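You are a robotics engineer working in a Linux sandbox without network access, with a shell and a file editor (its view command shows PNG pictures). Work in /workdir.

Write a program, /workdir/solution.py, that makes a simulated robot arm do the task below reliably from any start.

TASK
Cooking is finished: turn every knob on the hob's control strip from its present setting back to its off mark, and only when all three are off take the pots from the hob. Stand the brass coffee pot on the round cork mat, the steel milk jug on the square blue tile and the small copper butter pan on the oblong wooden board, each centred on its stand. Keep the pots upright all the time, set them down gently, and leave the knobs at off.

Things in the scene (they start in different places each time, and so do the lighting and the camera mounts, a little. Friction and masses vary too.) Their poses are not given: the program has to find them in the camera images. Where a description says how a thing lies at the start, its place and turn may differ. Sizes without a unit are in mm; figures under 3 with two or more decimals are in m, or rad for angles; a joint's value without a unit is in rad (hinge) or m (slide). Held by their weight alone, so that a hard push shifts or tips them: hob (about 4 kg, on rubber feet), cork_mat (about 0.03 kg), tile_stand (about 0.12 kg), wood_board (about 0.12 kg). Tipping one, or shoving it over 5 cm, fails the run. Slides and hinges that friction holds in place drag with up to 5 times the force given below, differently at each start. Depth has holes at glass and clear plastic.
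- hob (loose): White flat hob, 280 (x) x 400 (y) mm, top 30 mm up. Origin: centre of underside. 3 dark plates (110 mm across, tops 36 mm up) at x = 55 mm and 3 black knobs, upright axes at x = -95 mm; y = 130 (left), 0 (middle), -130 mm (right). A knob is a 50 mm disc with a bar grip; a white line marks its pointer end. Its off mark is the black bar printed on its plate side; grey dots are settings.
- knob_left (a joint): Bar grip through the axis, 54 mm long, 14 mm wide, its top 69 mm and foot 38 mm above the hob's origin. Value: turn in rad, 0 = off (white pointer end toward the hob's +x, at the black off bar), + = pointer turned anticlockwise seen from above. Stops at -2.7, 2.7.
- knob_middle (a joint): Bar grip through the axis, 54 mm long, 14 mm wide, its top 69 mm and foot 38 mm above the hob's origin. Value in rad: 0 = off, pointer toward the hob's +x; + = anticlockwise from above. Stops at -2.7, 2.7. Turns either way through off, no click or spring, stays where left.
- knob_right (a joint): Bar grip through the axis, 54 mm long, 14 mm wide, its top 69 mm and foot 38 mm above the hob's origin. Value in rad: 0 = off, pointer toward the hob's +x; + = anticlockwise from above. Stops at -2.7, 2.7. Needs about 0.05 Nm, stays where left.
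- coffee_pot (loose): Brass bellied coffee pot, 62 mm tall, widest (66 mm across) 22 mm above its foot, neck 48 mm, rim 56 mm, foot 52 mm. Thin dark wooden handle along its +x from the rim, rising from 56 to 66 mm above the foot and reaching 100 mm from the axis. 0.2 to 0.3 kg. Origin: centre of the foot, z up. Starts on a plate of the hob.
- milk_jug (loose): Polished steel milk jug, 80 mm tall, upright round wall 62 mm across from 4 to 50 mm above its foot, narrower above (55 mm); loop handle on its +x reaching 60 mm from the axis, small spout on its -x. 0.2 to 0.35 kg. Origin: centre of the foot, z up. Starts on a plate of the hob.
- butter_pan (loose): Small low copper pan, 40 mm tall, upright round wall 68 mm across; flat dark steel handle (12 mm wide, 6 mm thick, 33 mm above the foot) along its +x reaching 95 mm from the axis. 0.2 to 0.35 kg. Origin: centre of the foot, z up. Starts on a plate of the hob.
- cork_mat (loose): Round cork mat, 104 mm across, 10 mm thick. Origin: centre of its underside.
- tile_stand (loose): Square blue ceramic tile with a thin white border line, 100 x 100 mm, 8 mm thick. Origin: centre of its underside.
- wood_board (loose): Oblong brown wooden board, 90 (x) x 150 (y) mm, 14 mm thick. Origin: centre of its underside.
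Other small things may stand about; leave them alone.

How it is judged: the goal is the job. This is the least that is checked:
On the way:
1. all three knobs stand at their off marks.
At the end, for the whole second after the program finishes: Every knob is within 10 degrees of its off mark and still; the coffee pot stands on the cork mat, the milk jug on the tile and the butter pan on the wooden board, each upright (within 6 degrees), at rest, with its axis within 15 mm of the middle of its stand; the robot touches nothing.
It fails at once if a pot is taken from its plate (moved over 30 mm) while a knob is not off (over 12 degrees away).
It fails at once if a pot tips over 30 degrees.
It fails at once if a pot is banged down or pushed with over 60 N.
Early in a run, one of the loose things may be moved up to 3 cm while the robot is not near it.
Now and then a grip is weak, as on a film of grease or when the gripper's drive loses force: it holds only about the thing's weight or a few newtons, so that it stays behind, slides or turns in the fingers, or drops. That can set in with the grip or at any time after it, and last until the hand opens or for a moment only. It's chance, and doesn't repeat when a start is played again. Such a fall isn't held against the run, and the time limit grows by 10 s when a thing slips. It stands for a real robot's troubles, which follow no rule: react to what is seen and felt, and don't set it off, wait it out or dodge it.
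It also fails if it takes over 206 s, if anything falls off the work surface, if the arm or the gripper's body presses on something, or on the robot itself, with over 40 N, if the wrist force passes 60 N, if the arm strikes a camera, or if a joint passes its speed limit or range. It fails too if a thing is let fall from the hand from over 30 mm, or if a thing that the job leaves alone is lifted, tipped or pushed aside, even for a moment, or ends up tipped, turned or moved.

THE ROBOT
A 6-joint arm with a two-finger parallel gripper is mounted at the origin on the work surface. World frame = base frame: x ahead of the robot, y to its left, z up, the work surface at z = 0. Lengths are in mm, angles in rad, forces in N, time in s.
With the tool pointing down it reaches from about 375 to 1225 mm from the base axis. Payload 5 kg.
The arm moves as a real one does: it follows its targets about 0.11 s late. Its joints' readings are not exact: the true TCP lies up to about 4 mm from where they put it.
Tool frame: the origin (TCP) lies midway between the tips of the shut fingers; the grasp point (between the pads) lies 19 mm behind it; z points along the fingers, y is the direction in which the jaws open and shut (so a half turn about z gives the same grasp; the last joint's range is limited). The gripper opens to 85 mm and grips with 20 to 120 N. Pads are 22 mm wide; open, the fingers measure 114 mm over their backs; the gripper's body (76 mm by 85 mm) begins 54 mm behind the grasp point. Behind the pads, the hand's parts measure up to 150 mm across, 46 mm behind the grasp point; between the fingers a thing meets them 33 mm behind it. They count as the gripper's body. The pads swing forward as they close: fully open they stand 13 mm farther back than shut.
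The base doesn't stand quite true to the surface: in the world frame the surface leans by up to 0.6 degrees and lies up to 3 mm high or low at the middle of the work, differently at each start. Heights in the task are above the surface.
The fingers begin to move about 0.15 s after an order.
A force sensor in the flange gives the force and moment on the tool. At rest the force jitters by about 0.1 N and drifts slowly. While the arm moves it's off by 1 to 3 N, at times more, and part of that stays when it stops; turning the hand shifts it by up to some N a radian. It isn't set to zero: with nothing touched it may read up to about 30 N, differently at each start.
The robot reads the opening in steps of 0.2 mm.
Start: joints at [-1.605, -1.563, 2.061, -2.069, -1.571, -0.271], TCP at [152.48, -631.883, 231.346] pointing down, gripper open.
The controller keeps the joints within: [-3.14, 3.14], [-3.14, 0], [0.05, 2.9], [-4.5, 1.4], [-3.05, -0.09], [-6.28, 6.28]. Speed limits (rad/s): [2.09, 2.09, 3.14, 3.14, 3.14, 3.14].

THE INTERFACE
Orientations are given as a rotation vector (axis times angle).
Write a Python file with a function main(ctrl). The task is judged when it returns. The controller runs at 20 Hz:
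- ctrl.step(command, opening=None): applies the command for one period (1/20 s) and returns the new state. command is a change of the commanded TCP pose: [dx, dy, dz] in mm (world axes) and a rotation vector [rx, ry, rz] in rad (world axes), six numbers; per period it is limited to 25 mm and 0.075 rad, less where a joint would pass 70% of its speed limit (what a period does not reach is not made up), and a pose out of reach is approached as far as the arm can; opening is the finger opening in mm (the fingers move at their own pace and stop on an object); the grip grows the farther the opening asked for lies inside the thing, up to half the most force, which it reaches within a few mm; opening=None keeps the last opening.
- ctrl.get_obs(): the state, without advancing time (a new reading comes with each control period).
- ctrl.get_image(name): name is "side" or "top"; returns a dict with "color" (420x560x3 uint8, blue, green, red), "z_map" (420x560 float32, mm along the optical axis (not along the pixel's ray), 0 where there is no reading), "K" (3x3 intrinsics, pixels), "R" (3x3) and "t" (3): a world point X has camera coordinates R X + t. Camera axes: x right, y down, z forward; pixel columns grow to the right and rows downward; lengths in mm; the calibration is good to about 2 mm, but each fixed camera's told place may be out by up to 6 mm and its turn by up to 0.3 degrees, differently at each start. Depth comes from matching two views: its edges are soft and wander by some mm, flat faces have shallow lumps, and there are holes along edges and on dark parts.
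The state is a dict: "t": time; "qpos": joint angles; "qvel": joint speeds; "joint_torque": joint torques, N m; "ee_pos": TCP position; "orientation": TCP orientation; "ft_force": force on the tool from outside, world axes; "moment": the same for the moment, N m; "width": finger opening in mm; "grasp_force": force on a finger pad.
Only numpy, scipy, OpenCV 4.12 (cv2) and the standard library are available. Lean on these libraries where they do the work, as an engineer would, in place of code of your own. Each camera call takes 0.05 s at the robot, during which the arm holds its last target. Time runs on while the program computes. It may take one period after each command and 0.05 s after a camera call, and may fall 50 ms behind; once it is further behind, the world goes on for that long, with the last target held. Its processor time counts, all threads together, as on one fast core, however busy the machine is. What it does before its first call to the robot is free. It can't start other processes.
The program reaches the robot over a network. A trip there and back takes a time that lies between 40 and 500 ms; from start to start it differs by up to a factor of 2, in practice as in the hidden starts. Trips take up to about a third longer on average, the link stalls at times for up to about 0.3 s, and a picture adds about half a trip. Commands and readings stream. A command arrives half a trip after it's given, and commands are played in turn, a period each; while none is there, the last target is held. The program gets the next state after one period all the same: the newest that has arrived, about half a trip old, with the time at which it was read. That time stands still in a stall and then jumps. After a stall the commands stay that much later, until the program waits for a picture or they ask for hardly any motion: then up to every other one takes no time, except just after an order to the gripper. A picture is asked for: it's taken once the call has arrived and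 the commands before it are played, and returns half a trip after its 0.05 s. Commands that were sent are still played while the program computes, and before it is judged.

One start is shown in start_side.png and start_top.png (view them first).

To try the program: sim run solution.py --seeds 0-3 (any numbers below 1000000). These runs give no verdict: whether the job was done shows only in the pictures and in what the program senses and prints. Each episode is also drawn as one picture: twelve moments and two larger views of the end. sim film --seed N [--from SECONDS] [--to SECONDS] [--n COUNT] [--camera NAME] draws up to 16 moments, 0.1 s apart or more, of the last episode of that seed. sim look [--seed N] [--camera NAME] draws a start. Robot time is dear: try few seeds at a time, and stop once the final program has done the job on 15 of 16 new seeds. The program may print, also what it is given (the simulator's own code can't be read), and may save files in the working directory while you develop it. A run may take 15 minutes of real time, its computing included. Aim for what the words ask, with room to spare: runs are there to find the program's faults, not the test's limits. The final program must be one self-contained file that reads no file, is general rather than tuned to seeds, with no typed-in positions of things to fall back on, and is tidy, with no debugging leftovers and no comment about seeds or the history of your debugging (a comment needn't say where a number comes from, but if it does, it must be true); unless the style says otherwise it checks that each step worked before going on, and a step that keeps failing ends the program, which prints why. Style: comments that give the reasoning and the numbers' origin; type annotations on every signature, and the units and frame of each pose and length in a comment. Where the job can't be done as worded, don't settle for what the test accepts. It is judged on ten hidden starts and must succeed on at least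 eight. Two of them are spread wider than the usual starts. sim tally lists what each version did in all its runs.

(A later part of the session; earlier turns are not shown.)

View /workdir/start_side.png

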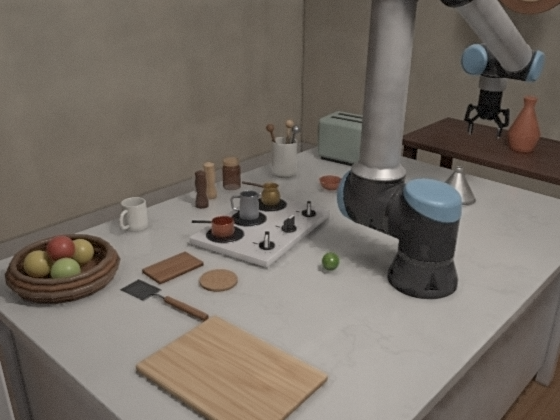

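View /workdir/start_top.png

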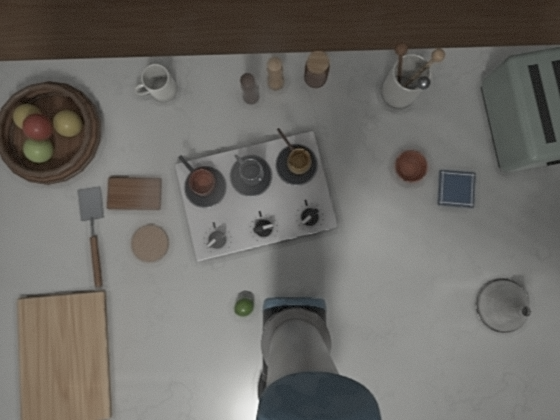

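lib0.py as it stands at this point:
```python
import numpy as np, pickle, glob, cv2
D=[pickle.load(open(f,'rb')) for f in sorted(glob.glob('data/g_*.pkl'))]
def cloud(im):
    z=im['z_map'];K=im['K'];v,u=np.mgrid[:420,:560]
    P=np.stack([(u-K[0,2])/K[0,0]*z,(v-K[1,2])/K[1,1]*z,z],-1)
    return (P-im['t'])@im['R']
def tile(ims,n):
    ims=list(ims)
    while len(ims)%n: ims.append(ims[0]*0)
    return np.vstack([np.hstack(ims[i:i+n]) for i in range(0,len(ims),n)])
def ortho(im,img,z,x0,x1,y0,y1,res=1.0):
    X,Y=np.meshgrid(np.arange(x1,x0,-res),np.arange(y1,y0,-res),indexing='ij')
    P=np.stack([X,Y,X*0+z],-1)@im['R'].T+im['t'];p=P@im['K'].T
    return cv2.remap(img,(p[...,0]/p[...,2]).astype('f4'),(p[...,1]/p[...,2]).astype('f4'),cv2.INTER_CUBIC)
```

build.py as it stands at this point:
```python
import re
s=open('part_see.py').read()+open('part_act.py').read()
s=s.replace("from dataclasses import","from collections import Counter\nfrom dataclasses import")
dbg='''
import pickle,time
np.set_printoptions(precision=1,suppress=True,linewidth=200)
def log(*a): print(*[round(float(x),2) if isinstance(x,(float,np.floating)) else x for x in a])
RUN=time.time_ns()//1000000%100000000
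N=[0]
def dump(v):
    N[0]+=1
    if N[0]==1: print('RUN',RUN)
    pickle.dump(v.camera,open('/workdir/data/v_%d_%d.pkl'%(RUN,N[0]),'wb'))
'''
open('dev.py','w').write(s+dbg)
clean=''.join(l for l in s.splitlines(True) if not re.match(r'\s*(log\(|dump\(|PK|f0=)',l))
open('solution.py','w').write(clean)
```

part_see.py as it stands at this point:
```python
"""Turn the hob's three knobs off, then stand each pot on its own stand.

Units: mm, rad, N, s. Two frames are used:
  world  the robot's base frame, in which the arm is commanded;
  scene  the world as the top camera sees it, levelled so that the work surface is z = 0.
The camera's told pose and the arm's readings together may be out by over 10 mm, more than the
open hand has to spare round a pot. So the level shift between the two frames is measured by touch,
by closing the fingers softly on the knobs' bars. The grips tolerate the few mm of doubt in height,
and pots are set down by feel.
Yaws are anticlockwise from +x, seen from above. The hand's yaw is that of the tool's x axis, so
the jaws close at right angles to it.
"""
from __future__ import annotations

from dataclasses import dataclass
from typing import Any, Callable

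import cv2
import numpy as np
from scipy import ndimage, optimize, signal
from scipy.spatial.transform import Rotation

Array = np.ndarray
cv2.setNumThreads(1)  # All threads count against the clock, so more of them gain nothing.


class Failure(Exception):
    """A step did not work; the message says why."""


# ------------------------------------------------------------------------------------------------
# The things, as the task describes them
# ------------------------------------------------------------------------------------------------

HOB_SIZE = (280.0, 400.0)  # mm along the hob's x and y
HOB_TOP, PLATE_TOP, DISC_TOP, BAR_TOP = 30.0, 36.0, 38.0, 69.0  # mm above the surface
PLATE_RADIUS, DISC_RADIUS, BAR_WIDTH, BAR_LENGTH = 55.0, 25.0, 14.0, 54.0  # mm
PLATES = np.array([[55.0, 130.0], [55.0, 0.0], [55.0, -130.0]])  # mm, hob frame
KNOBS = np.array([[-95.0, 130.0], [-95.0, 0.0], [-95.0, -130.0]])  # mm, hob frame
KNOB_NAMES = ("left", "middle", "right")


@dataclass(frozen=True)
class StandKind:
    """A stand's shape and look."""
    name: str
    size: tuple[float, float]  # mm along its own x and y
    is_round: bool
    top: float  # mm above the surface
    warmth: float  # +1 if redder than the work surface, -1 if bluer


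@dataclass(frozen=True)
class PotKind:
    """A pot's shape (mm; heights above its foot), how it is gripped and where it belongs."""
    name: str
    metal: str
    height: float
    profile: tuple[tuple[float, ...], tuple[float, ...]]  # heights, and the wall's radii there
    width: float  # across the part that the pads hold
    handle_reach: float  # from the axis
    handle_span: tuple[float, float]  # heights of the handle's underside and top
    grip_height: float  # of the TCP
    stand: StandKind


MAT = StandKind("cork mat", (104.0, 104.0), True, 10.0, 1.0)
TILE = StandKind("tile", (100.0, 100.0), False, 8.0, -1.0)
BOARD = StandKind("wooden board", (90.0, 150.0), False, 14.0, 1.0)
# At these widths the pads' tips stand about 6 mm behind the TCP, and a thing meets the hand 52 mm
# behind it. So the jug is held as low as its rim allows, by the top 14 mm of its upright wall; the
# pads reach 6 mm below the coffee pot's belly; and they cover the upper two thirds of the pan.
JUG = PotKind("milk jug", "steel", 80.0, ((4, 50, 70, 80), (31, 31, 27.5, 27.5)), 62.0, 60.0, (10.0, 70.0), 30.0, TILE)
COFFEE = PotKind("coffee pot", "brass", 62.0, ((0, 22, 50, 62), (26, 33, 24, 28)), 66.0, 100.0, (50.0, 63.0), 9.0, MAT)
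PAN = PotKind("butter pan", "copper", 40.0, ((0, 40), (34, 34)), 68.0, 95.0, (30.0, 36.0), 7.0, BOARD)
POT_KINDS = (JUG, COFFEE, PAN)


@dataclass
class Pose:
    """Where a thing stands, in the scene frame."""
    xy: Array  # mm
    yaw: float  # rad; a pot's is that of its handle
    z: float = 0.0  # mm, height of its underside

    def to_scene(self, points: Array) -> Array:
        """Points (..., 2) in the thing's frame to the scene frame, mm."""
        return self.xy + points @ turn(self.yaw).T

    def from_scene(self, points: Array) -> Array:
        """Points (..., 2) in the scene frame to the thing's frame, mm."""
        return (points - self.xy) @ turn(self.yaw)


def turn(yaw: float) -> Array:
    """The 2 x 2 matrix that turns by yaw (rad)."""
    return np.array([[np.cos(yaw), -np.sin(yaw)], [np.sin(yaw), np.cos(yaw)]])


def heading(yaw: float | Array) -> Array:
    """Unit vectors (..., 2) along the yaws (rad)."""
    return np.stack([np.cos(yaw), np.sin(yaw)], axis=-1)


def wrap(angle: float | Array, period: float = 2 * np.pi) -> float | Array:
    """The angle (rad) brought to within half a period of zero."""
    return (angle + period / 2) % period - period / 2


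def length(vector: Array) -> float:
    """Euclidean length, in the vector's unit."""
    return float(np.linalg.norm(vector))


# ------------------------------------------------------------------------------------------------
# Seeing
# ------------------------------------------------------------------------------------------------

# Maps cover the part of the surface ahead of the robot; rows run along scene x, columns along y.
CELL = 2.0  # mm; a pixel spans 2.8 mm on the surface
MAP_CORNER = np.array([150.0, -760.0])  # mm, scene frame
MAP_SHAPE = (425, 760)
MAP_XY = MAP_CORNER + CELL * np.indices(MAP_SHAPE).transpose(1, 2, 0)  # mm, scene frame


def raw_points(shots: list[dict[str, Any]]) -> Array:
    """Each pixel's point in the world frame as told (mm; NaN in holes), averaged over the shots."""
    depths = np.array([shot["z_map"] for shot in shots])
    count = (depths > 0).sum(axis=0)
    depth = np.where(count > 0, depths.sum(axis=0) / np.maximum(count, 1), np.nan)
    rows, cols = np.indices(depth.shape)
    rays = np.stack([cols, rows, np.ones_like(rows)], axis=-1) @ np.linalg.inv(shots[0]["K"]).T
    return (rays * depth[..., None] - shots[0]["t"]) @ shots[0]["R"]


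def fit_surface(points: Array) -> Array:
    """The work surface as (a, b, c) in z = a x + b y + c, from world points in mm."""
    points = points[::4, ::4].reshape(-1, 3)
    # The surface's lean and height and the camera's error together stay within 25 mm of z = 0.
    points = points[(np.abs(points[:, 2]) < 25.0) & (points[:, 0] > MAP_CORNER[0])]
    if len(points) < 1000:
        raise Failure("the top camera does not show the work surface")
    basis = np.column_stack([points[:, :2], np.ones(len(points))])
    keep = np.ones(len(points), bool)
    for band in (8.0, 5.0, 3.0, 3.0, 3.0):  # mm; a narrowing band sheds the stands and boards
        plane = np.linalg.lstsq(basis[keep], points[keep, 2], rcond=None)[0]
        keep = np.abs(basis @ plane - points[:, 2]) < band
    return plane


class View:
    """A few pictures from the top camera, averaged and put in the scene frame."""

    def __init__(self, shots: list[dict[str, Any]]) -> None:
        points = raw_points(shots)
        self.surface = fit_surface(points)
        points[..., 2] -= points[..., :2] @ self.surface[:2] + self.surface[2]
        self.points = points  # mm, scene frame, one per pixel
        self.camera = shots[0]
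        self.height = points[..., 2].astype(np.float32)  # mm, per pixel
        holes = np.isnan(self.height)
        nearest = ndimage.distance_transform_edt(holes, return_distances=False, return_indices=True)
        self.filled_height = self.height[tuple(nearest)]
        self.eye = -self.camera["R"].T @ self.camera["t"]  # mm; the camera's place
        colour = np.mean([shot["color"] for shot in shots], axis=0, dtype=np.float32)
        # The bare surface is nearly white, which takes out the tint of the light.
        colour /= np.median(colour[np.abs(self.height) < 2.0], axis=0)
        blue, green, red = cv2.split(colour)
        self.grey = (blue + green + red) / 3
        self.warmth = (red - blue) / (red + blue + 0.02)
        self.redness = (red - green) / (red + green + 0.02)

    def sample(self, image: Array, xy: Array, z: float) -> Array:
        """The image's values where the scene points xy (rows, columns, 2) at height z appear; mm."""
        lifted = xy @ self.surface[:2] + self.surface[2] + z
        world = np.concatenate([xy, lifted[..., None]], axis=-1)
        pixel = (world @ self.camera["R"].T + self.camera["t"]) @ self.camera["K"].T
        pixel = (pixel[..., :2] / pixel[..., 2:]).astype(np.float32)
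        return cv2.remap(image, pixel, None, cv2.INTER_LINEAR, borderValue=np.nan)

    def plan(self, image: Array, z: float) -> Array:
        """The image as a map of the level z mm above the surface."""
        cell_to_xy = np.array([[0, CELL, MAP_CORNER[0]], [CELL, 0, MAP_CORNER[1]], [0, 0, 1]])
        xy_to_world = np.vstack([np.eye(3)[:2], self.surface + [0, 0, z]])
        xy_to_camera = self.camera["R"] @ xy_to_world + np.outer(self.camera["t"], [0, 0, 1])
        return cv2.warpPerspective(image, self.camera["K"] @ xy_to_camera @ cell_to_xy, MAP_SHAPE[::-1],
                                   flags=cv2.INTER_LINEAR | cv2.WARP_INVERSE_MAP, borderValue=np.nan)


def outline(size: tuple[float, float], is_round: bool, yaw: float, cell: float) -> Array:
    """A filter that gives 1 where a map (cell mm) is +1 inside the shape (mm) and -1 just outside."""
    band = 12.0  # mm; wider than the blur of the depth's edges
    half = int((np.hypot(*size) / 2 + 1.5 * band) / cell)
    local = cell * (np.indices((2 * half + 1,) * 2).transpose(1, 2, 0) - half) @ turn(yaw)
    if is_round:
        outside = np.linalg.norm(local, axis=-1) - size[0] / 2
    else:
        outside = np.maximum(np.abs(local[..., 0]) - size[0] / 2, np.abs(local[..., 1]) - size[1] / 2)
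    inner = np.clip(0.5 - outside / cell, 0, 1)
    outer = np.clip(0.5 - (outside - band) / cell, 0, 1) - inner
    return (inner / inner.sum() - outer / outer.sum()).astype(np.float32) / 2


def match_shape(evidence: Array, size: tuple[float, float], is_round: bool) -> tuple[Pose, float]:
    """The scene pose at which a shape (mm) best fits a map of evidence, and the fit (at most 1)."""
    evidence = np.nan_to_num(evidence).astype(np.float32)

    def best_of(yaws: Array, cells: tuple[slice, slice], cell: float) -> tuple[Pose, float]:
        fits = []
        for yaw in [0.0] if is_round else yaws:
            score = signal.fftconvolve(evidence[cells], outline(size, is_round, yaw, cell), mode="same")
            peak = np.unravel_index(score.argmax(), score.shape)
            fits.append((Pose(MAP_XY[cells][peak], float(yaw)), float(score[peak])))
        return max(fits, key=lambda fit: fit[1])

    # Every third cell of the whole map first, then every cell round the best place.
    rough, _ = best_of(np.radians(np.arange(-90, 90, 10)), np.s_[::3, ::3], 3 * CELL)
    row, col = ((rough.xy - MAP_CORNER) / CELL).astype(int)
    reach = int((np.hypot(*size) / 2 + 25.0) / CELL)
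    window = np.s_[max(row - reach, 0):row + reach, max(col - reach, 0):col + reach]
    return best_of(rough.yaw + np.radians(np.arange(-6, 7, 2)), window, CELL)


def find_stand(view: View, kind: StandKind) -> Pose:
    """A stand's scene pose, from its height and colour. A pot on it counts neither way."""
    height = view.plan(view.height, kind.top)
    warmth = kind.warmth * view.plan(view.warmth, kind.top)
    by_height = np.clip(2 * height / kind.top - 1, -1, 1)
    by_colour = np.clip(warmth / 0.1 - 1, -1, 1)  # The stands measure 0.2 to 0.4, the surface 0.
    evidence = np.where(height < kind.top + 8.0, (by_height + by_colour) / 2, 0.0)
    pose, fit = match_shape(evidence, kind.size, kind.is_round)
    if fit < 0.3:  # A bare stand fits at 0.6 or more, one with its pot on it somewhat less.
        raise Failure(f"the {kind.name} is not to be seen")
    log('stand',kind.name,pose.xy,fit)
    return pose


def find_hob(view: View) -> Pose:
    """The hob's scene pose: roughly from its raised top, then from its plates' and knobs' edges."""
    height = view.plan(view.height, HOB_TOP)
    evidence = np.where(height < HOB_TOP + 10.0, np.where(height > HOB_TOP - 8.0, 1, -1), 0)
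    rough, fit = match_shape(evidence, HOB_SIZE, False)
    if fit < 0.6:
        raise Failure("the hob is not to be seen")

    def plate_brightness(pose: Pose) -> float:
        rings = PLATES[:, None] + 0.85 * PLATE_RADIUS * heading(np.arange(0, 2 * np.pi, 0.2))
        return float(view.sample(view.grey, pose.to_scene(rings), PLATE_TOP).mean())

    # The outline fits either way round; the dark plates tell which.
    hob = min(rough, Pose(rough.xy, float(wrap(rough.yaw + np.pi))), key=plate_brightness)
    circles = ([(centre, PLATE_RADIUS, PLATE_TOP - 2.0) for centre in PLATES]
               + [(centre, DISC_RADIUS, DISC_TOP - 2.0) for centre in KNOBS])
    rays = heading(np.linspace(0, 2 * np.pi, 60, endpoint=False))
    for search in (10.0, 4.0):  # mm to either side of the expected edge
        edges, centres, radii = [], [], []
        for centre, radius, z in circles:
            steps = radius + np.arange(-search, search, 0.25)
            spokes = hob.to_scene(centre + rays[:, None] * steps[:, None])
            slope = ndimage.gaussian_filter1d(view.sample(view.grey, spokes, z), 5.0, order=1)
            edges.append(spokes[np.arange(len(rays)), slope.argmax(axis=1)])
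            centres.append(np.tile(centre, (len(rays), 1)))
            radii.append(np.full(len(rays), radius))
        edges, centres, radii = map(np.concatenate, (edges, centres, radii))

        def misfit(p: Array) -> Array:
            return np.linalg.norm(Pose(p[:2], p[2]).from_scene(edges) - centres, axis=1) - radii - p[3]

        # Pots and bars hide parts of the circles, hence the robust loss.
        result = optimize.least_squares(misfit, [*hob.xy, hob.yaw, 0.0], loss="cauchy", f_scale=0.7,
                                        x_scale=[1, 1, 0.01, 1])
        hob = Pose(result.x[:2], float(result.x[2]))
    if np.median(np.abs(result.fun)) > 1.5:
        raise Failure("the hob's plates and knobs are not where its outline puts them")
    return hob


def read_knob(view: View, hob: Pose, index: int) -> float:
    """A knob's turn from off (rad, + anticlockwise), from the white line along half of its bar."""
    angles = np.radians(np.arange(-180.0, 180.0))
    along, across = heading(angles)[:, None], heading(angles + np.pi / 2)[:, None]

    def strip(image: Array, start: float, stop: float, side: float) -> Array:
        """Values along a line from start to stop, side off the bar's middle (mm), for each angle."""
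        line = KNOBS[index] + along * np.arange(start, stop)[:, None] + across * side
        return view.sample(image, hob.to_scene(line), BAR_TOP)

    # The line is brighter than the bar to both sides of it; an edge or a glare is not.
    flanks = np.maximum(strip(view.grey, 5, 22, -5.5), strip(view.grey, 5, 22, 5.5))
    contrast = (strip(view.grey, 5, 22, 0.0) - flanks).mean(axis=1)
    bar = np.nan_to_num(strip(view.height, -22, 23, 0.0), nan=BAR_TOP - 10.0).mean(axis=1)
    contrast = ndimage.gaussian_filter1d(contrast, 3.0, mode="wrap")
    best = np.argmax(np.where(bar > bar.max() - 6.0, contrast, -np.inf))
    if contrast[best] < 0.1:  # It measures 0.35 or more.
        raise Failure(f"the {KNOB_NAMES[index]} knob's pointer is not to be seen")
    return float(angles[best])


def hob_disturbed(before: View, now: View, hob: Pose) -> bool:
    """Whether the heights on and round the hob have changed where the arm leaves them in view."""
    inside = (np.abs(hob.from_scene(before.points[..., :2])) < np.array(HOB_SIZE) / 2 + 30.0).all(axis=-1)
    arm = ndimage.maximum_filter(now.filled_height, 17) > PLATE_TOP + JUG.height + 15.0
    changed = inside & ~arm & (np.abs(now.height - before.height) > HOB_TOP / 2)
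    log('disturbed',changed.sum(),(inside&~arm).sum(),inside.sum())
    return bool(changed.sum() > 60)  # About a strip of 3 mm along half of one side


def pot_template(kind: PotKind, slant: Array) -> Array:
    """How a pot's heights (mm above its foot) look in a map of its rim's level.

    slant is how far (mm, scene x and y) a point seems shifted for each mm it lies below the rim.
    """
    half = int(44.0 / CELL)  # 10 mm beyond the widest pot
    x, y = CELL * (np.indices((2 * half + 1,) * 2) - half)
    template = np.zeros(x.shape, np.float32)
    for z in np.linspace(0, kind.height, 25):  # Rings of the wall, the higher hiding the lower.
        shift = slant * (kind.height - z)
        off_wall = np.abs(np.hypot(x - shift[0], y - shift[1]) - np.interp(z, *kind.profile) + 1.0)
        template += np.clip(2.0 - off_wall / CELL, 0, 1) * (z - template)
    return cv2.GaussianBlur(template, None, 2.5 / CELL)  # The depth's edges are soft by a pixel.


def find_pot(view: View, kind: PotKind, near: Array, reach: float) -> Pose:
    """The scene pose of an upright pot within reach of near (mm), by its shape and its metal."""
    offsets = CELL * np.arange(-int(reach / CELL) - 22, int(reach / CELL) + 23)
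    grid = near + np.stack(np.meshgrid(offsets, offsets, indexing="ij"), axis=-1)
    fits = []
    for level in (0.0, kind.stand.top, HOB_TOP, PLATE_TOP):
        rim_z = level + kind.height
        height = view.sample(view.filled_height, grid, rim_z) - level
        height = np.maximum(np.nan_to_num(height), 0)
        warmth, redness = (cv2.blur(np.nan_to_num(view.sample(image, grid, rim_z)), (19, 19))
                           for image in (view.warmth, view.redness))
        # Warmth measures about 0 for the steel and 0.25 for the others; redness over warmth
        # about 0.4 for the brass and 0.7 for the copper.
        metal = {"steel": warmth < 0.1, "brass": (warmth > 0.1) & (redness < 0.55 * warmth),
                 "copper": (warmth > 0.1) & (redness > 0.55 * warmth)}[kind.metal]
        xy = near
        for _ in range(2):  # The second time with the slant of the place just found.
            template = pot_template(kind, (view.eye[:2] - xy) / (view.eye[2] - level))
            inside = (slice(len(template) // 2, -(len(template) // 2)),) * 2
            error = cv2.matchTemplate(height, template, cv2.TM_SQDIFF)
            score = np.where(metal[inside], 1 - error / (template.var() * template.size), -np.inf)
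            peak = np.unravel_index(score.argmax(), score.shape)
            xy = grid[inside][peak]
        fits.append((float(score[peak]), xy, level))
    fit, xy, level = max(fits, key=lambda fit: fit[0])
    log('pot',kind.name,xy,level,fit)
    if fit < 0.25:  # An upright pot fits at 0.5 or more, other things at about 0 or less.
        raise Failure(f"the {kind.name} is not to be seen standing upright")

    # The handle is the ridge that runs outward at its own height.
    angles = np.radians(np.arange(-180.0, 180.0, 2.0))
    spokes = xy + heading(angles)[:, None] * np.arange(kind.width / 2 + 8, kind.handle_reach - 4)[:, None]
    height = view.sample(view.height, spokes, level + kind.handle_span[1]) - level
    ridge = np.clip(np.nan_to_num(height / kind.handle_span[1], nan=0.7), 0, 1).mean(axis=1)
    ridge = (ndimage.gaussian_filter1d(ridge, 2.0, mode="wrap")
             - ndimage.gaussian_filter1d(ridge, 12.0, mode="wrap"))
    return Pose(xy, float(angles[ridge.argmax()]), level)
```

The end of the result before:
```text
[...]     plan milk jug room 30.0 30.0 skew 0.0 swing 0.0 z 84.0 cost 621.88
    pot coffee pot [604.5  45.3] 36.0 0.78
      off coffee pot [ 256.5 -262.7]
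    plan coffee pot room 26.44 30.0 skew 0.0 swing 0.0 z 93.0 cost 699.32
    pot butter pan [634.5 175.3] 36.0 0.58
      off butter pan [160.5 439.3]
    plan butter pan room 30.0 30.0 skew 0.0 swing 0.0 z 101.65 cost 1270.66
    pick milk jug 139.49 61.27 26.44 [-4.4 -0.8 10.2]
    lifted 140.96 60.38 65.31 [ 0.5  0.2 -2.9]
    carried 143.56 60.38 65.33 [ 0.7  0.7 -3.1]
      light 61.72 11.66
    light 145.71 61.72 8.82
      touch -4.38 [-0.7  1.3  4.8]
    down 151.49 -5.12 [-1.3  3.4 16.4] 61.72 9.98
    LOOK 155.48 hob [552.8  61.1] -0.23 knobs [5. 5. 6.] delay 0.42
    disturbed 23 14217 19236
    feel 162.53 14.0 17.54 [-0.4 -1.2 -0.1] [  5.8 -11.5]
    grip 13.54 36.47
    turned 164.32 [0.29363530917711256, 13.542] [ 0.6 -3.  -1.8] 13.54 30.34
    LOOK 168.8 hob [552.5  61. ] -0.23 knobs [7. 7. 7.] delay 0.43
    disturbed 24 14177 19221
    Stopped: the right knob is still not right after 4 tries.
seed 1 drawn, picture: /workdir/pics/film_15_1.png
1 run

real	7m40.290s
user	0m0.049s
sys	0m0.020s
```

```bash
cd /workdir; cat > t3.py <<'E'
from lib0 import *
import dev
from dev import *
np.set_printoptions(precision=2,suppress=True,linewidth=200)
o=[]
for f in sorted(glob.glob('data/v_20560415_*')):
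    im=pickle.load(open(f,'rb'));v=View([im]);h=find_hob(v)
    print(v.surface*[1e3,1e3,1],h.xy,h.yaw,np.degrees([read_knob(v,h,i) for i in range(3)]),im['t'])
    G=h.to_scene(-(np.indices((400,540)).transpose(1,2,0)-[190,270])*.75)
    a=np.clip(v.sample(im['color'].astype('f4'),G,36)*1.5,0,255).astype('uint8')
    for C,r in ((PLATES,55),(KNOBS,25)):
      for c in C:
        for t in np.arange(0,6.28,.2):
            p=c+r*heading(t);a[int(round(190-p[0]/.75)),int(round(270-p[1]/.75))]=(0,255,0)
    o.append(a)
cv2.imwrite('pics/a.png',tile(o,3))
for d in D[:3]:
  for im in d['top']:
    v=View([im]);h=find_hob(v);print(h.xy,h.yaw,np.degrees([read_knob(v,h,i) for i in range(3)]))
E
python3 t3.py
```

View /workdir/pics/a.png

```text
[-9.87  4.6   3.4 ] [553.9   62.08] -0.23204323416170253 [ 72. -97. 119.] [  19.4   486.09 1162.1 ]
[-10.46   4.44   3.56] [553.53  63.08] -0.23374864447865962 [-6. -5. -4.] [  19.4   486.09 1162.1 ]
[-10.03   4.5    3.38] [553.08  61.44] -0.23045676685595634 [1. 1. 2.] [  19.4   486.09 1162.1 ]
[-10.24   4.51   3.49] [552.86  61.59] -0.22970350695692157 [2. 2. 3.] [  19.4   486.09 1162.1 ]
[-10.37   4.42   3.49] [552.99  62.07] -0.22817456260858213 [1. 2. 3.] [  19.4   486.09 1162.1 ]
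[-10.11   4.59   3.31] [552.62  60.94] -0.2298171191503192 [6. 6. 7.] [  19.4   486.09 1162.1 ]
[-9.99  4.9   3.34] [552.38  61.  ] -0.22744161610920402 [6. 7. 7.] [  19.4   486.09 1162.1 ]
[602.37 -12.85] 0.2825451078857768 [ 91. -62.  62.]
[602.25 -12.91] 0.2826090022553889 [ 90. -61.  62.]
[602.19 -13.05] 0.2815449709951092 [ 90. -61.  61.]
[602.58 -12.54] 0.2770294322155501 [ 95. -64.  60.]
[512.97  66.35] 0.005511992154666242 [ 53. -91.  81.]
[513.26  66.54] 0.0067776113778218695 [ 53. -92.  83.]
[513.16  66.31] 0.006706458516890246 [ 53. -91.  83.]
[513.26  66.42] 0.006451529416954247 [ 53. -92.  83.]
[552.86  61.84] -0.23141847445162142 [ 69. -93. 114.]
[553.08  62.14] -0.23332835450412662 [ 69. -93. 115.]
[553.05  61.86] -0.23171205373614914 [ 69. -94. 115.]
[554.05  62.02] -0.2314650741220143 [ 73. -97. 119.]
```

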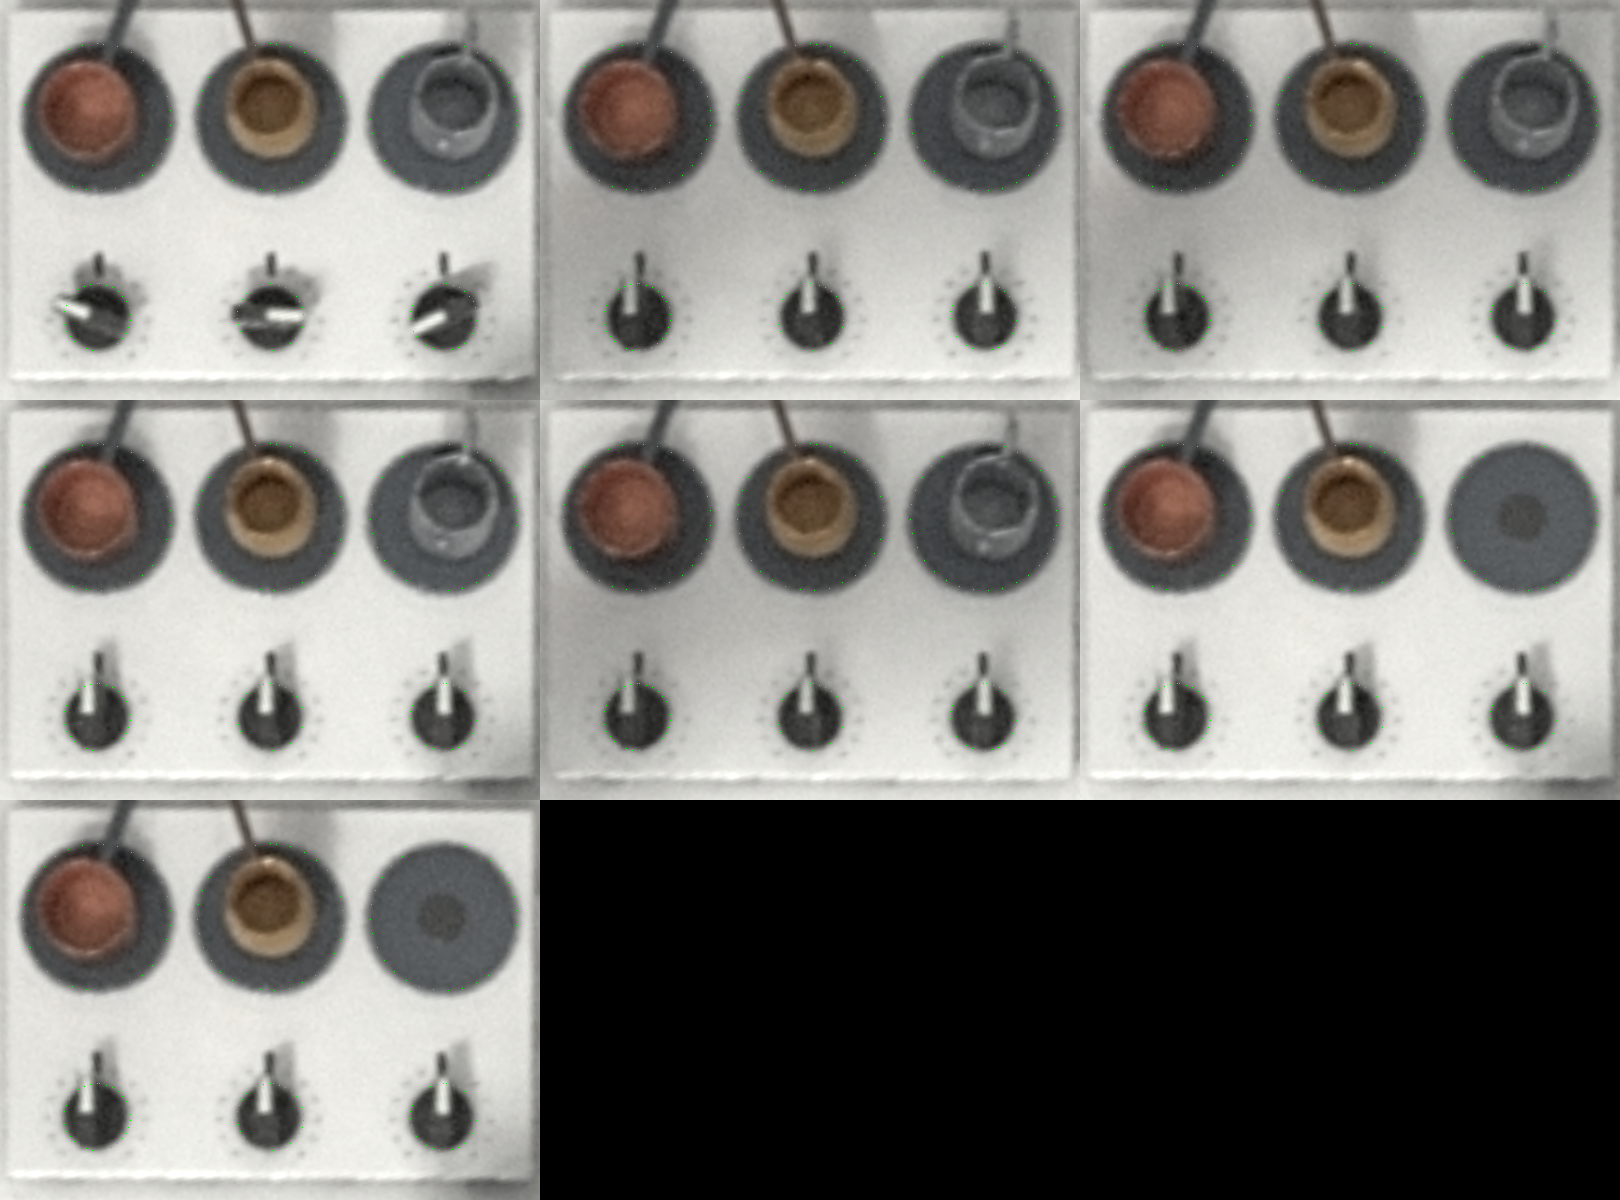

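```bash
cd /workdir; python3 - <<'E'
s=open('part_see.py').read()
s=s.replace('''    for search in (10.0, 4.0):  # mm to either side of the expected edge
''','''    for _ in range(2):
''').replace("steps = radius + np.arange(-search, search, 0.25)","steps = radius + np.arange(-12.0, 12.0, 0.25)")
a=s.index('    def strip(');b=s.index("def hob_disturbed")
s=s[:a]+'''    def strip(image: Array, start: float, stop: float, side: float) -> Array:
        """The mean along a line from start to stop, side off the bar's middle (mm), for each angle."""
        line = KNOBS[index] + along * np.arange(start, stop)[:, None] + across * side
        return view.sample(image, hob.to_scene(line), BAR_TOP).mean(axis=1)

    # The line is brighter than the bar to both sides of it; an edge or a glare is not.
    flanks = np.maximum(strip(view.grey, 4, 18, -6.0), strip(view.grey, 4, 18, 6.0))
    contrast = ndimage.gaussian_filter1d(strip(view.grey, 4, 18, 0.0) - flanks, 3.0, mode="wrap")
    bar = strip(view.filled_height, -22, 23, 0.0)
    best = np.argmax(np.where(bar > bar.max() - 6.0, contrast, -np.inf))
    if not contrast[best] > 0.1:  # It measures 0.35 or more.
        raise Failure(f"the {KNOB_NAMES[index]} knob's pointer is not to be seen")
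    return float(angles[best])


'''+s[b:]
open('part_see.py','w').write(s)
E
python3 build.py; python3 t3.py; cat > t4.py <<'E'
from lib0 import *
from dev import *
o=[]
for d in D:
    v=View(d['top'][:3]);h=find_hob(v)
    for i in range(3):
        a=read_knob(v,h,i)
        G=Pose(h.to_scene(KNOBS[i]),h.yaw+a).to_scene(-(np.indices((280,200)).transpose(1,2,0)-[140,100])*.25)
        im=cv2.cvtColor(np.clip(v.sample(v.grey,G,69)*220,0,255).astype('uint8'),cv2.COLOR_GRAY2BGR);im[::4,100]=(0,0,255);im[140,::4]=(0,0,255);o.append(im)
cv2.imwrite('pics/b.png',tile(o,9))
E
python3 t4.py
```

View /workdir/pics/b.png

```text
Traceback (most recent call last):
  File "/workdir/t3.py", line 7, in <module>
    im=pickle.load(open(f,'rb'));v=View([im]);h=find_hob(v)
                                                ~~~~~~~~^^^
  File "/workdir/dev.py", line 275, in find_hob
    raise Failure("the hob's plates and knobs are not where its outline puts them")
dev.Failure: the hob's plates and knobs are not where its outline puts them
Traceback (most recent call last):
  File "/workdir/t4.py", line 5, in <module>
    v=View(d['top'][:3]);h=find_hob(v)
                           ~~~~~~~~^^^
  File "/workdir/dev.py", line 275, in find_hob
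    raise Failure("the hob's plates and knobs are not where its outline puts them")
dev.Failure: the hob's plates and knobs are not where its outline puts them
```

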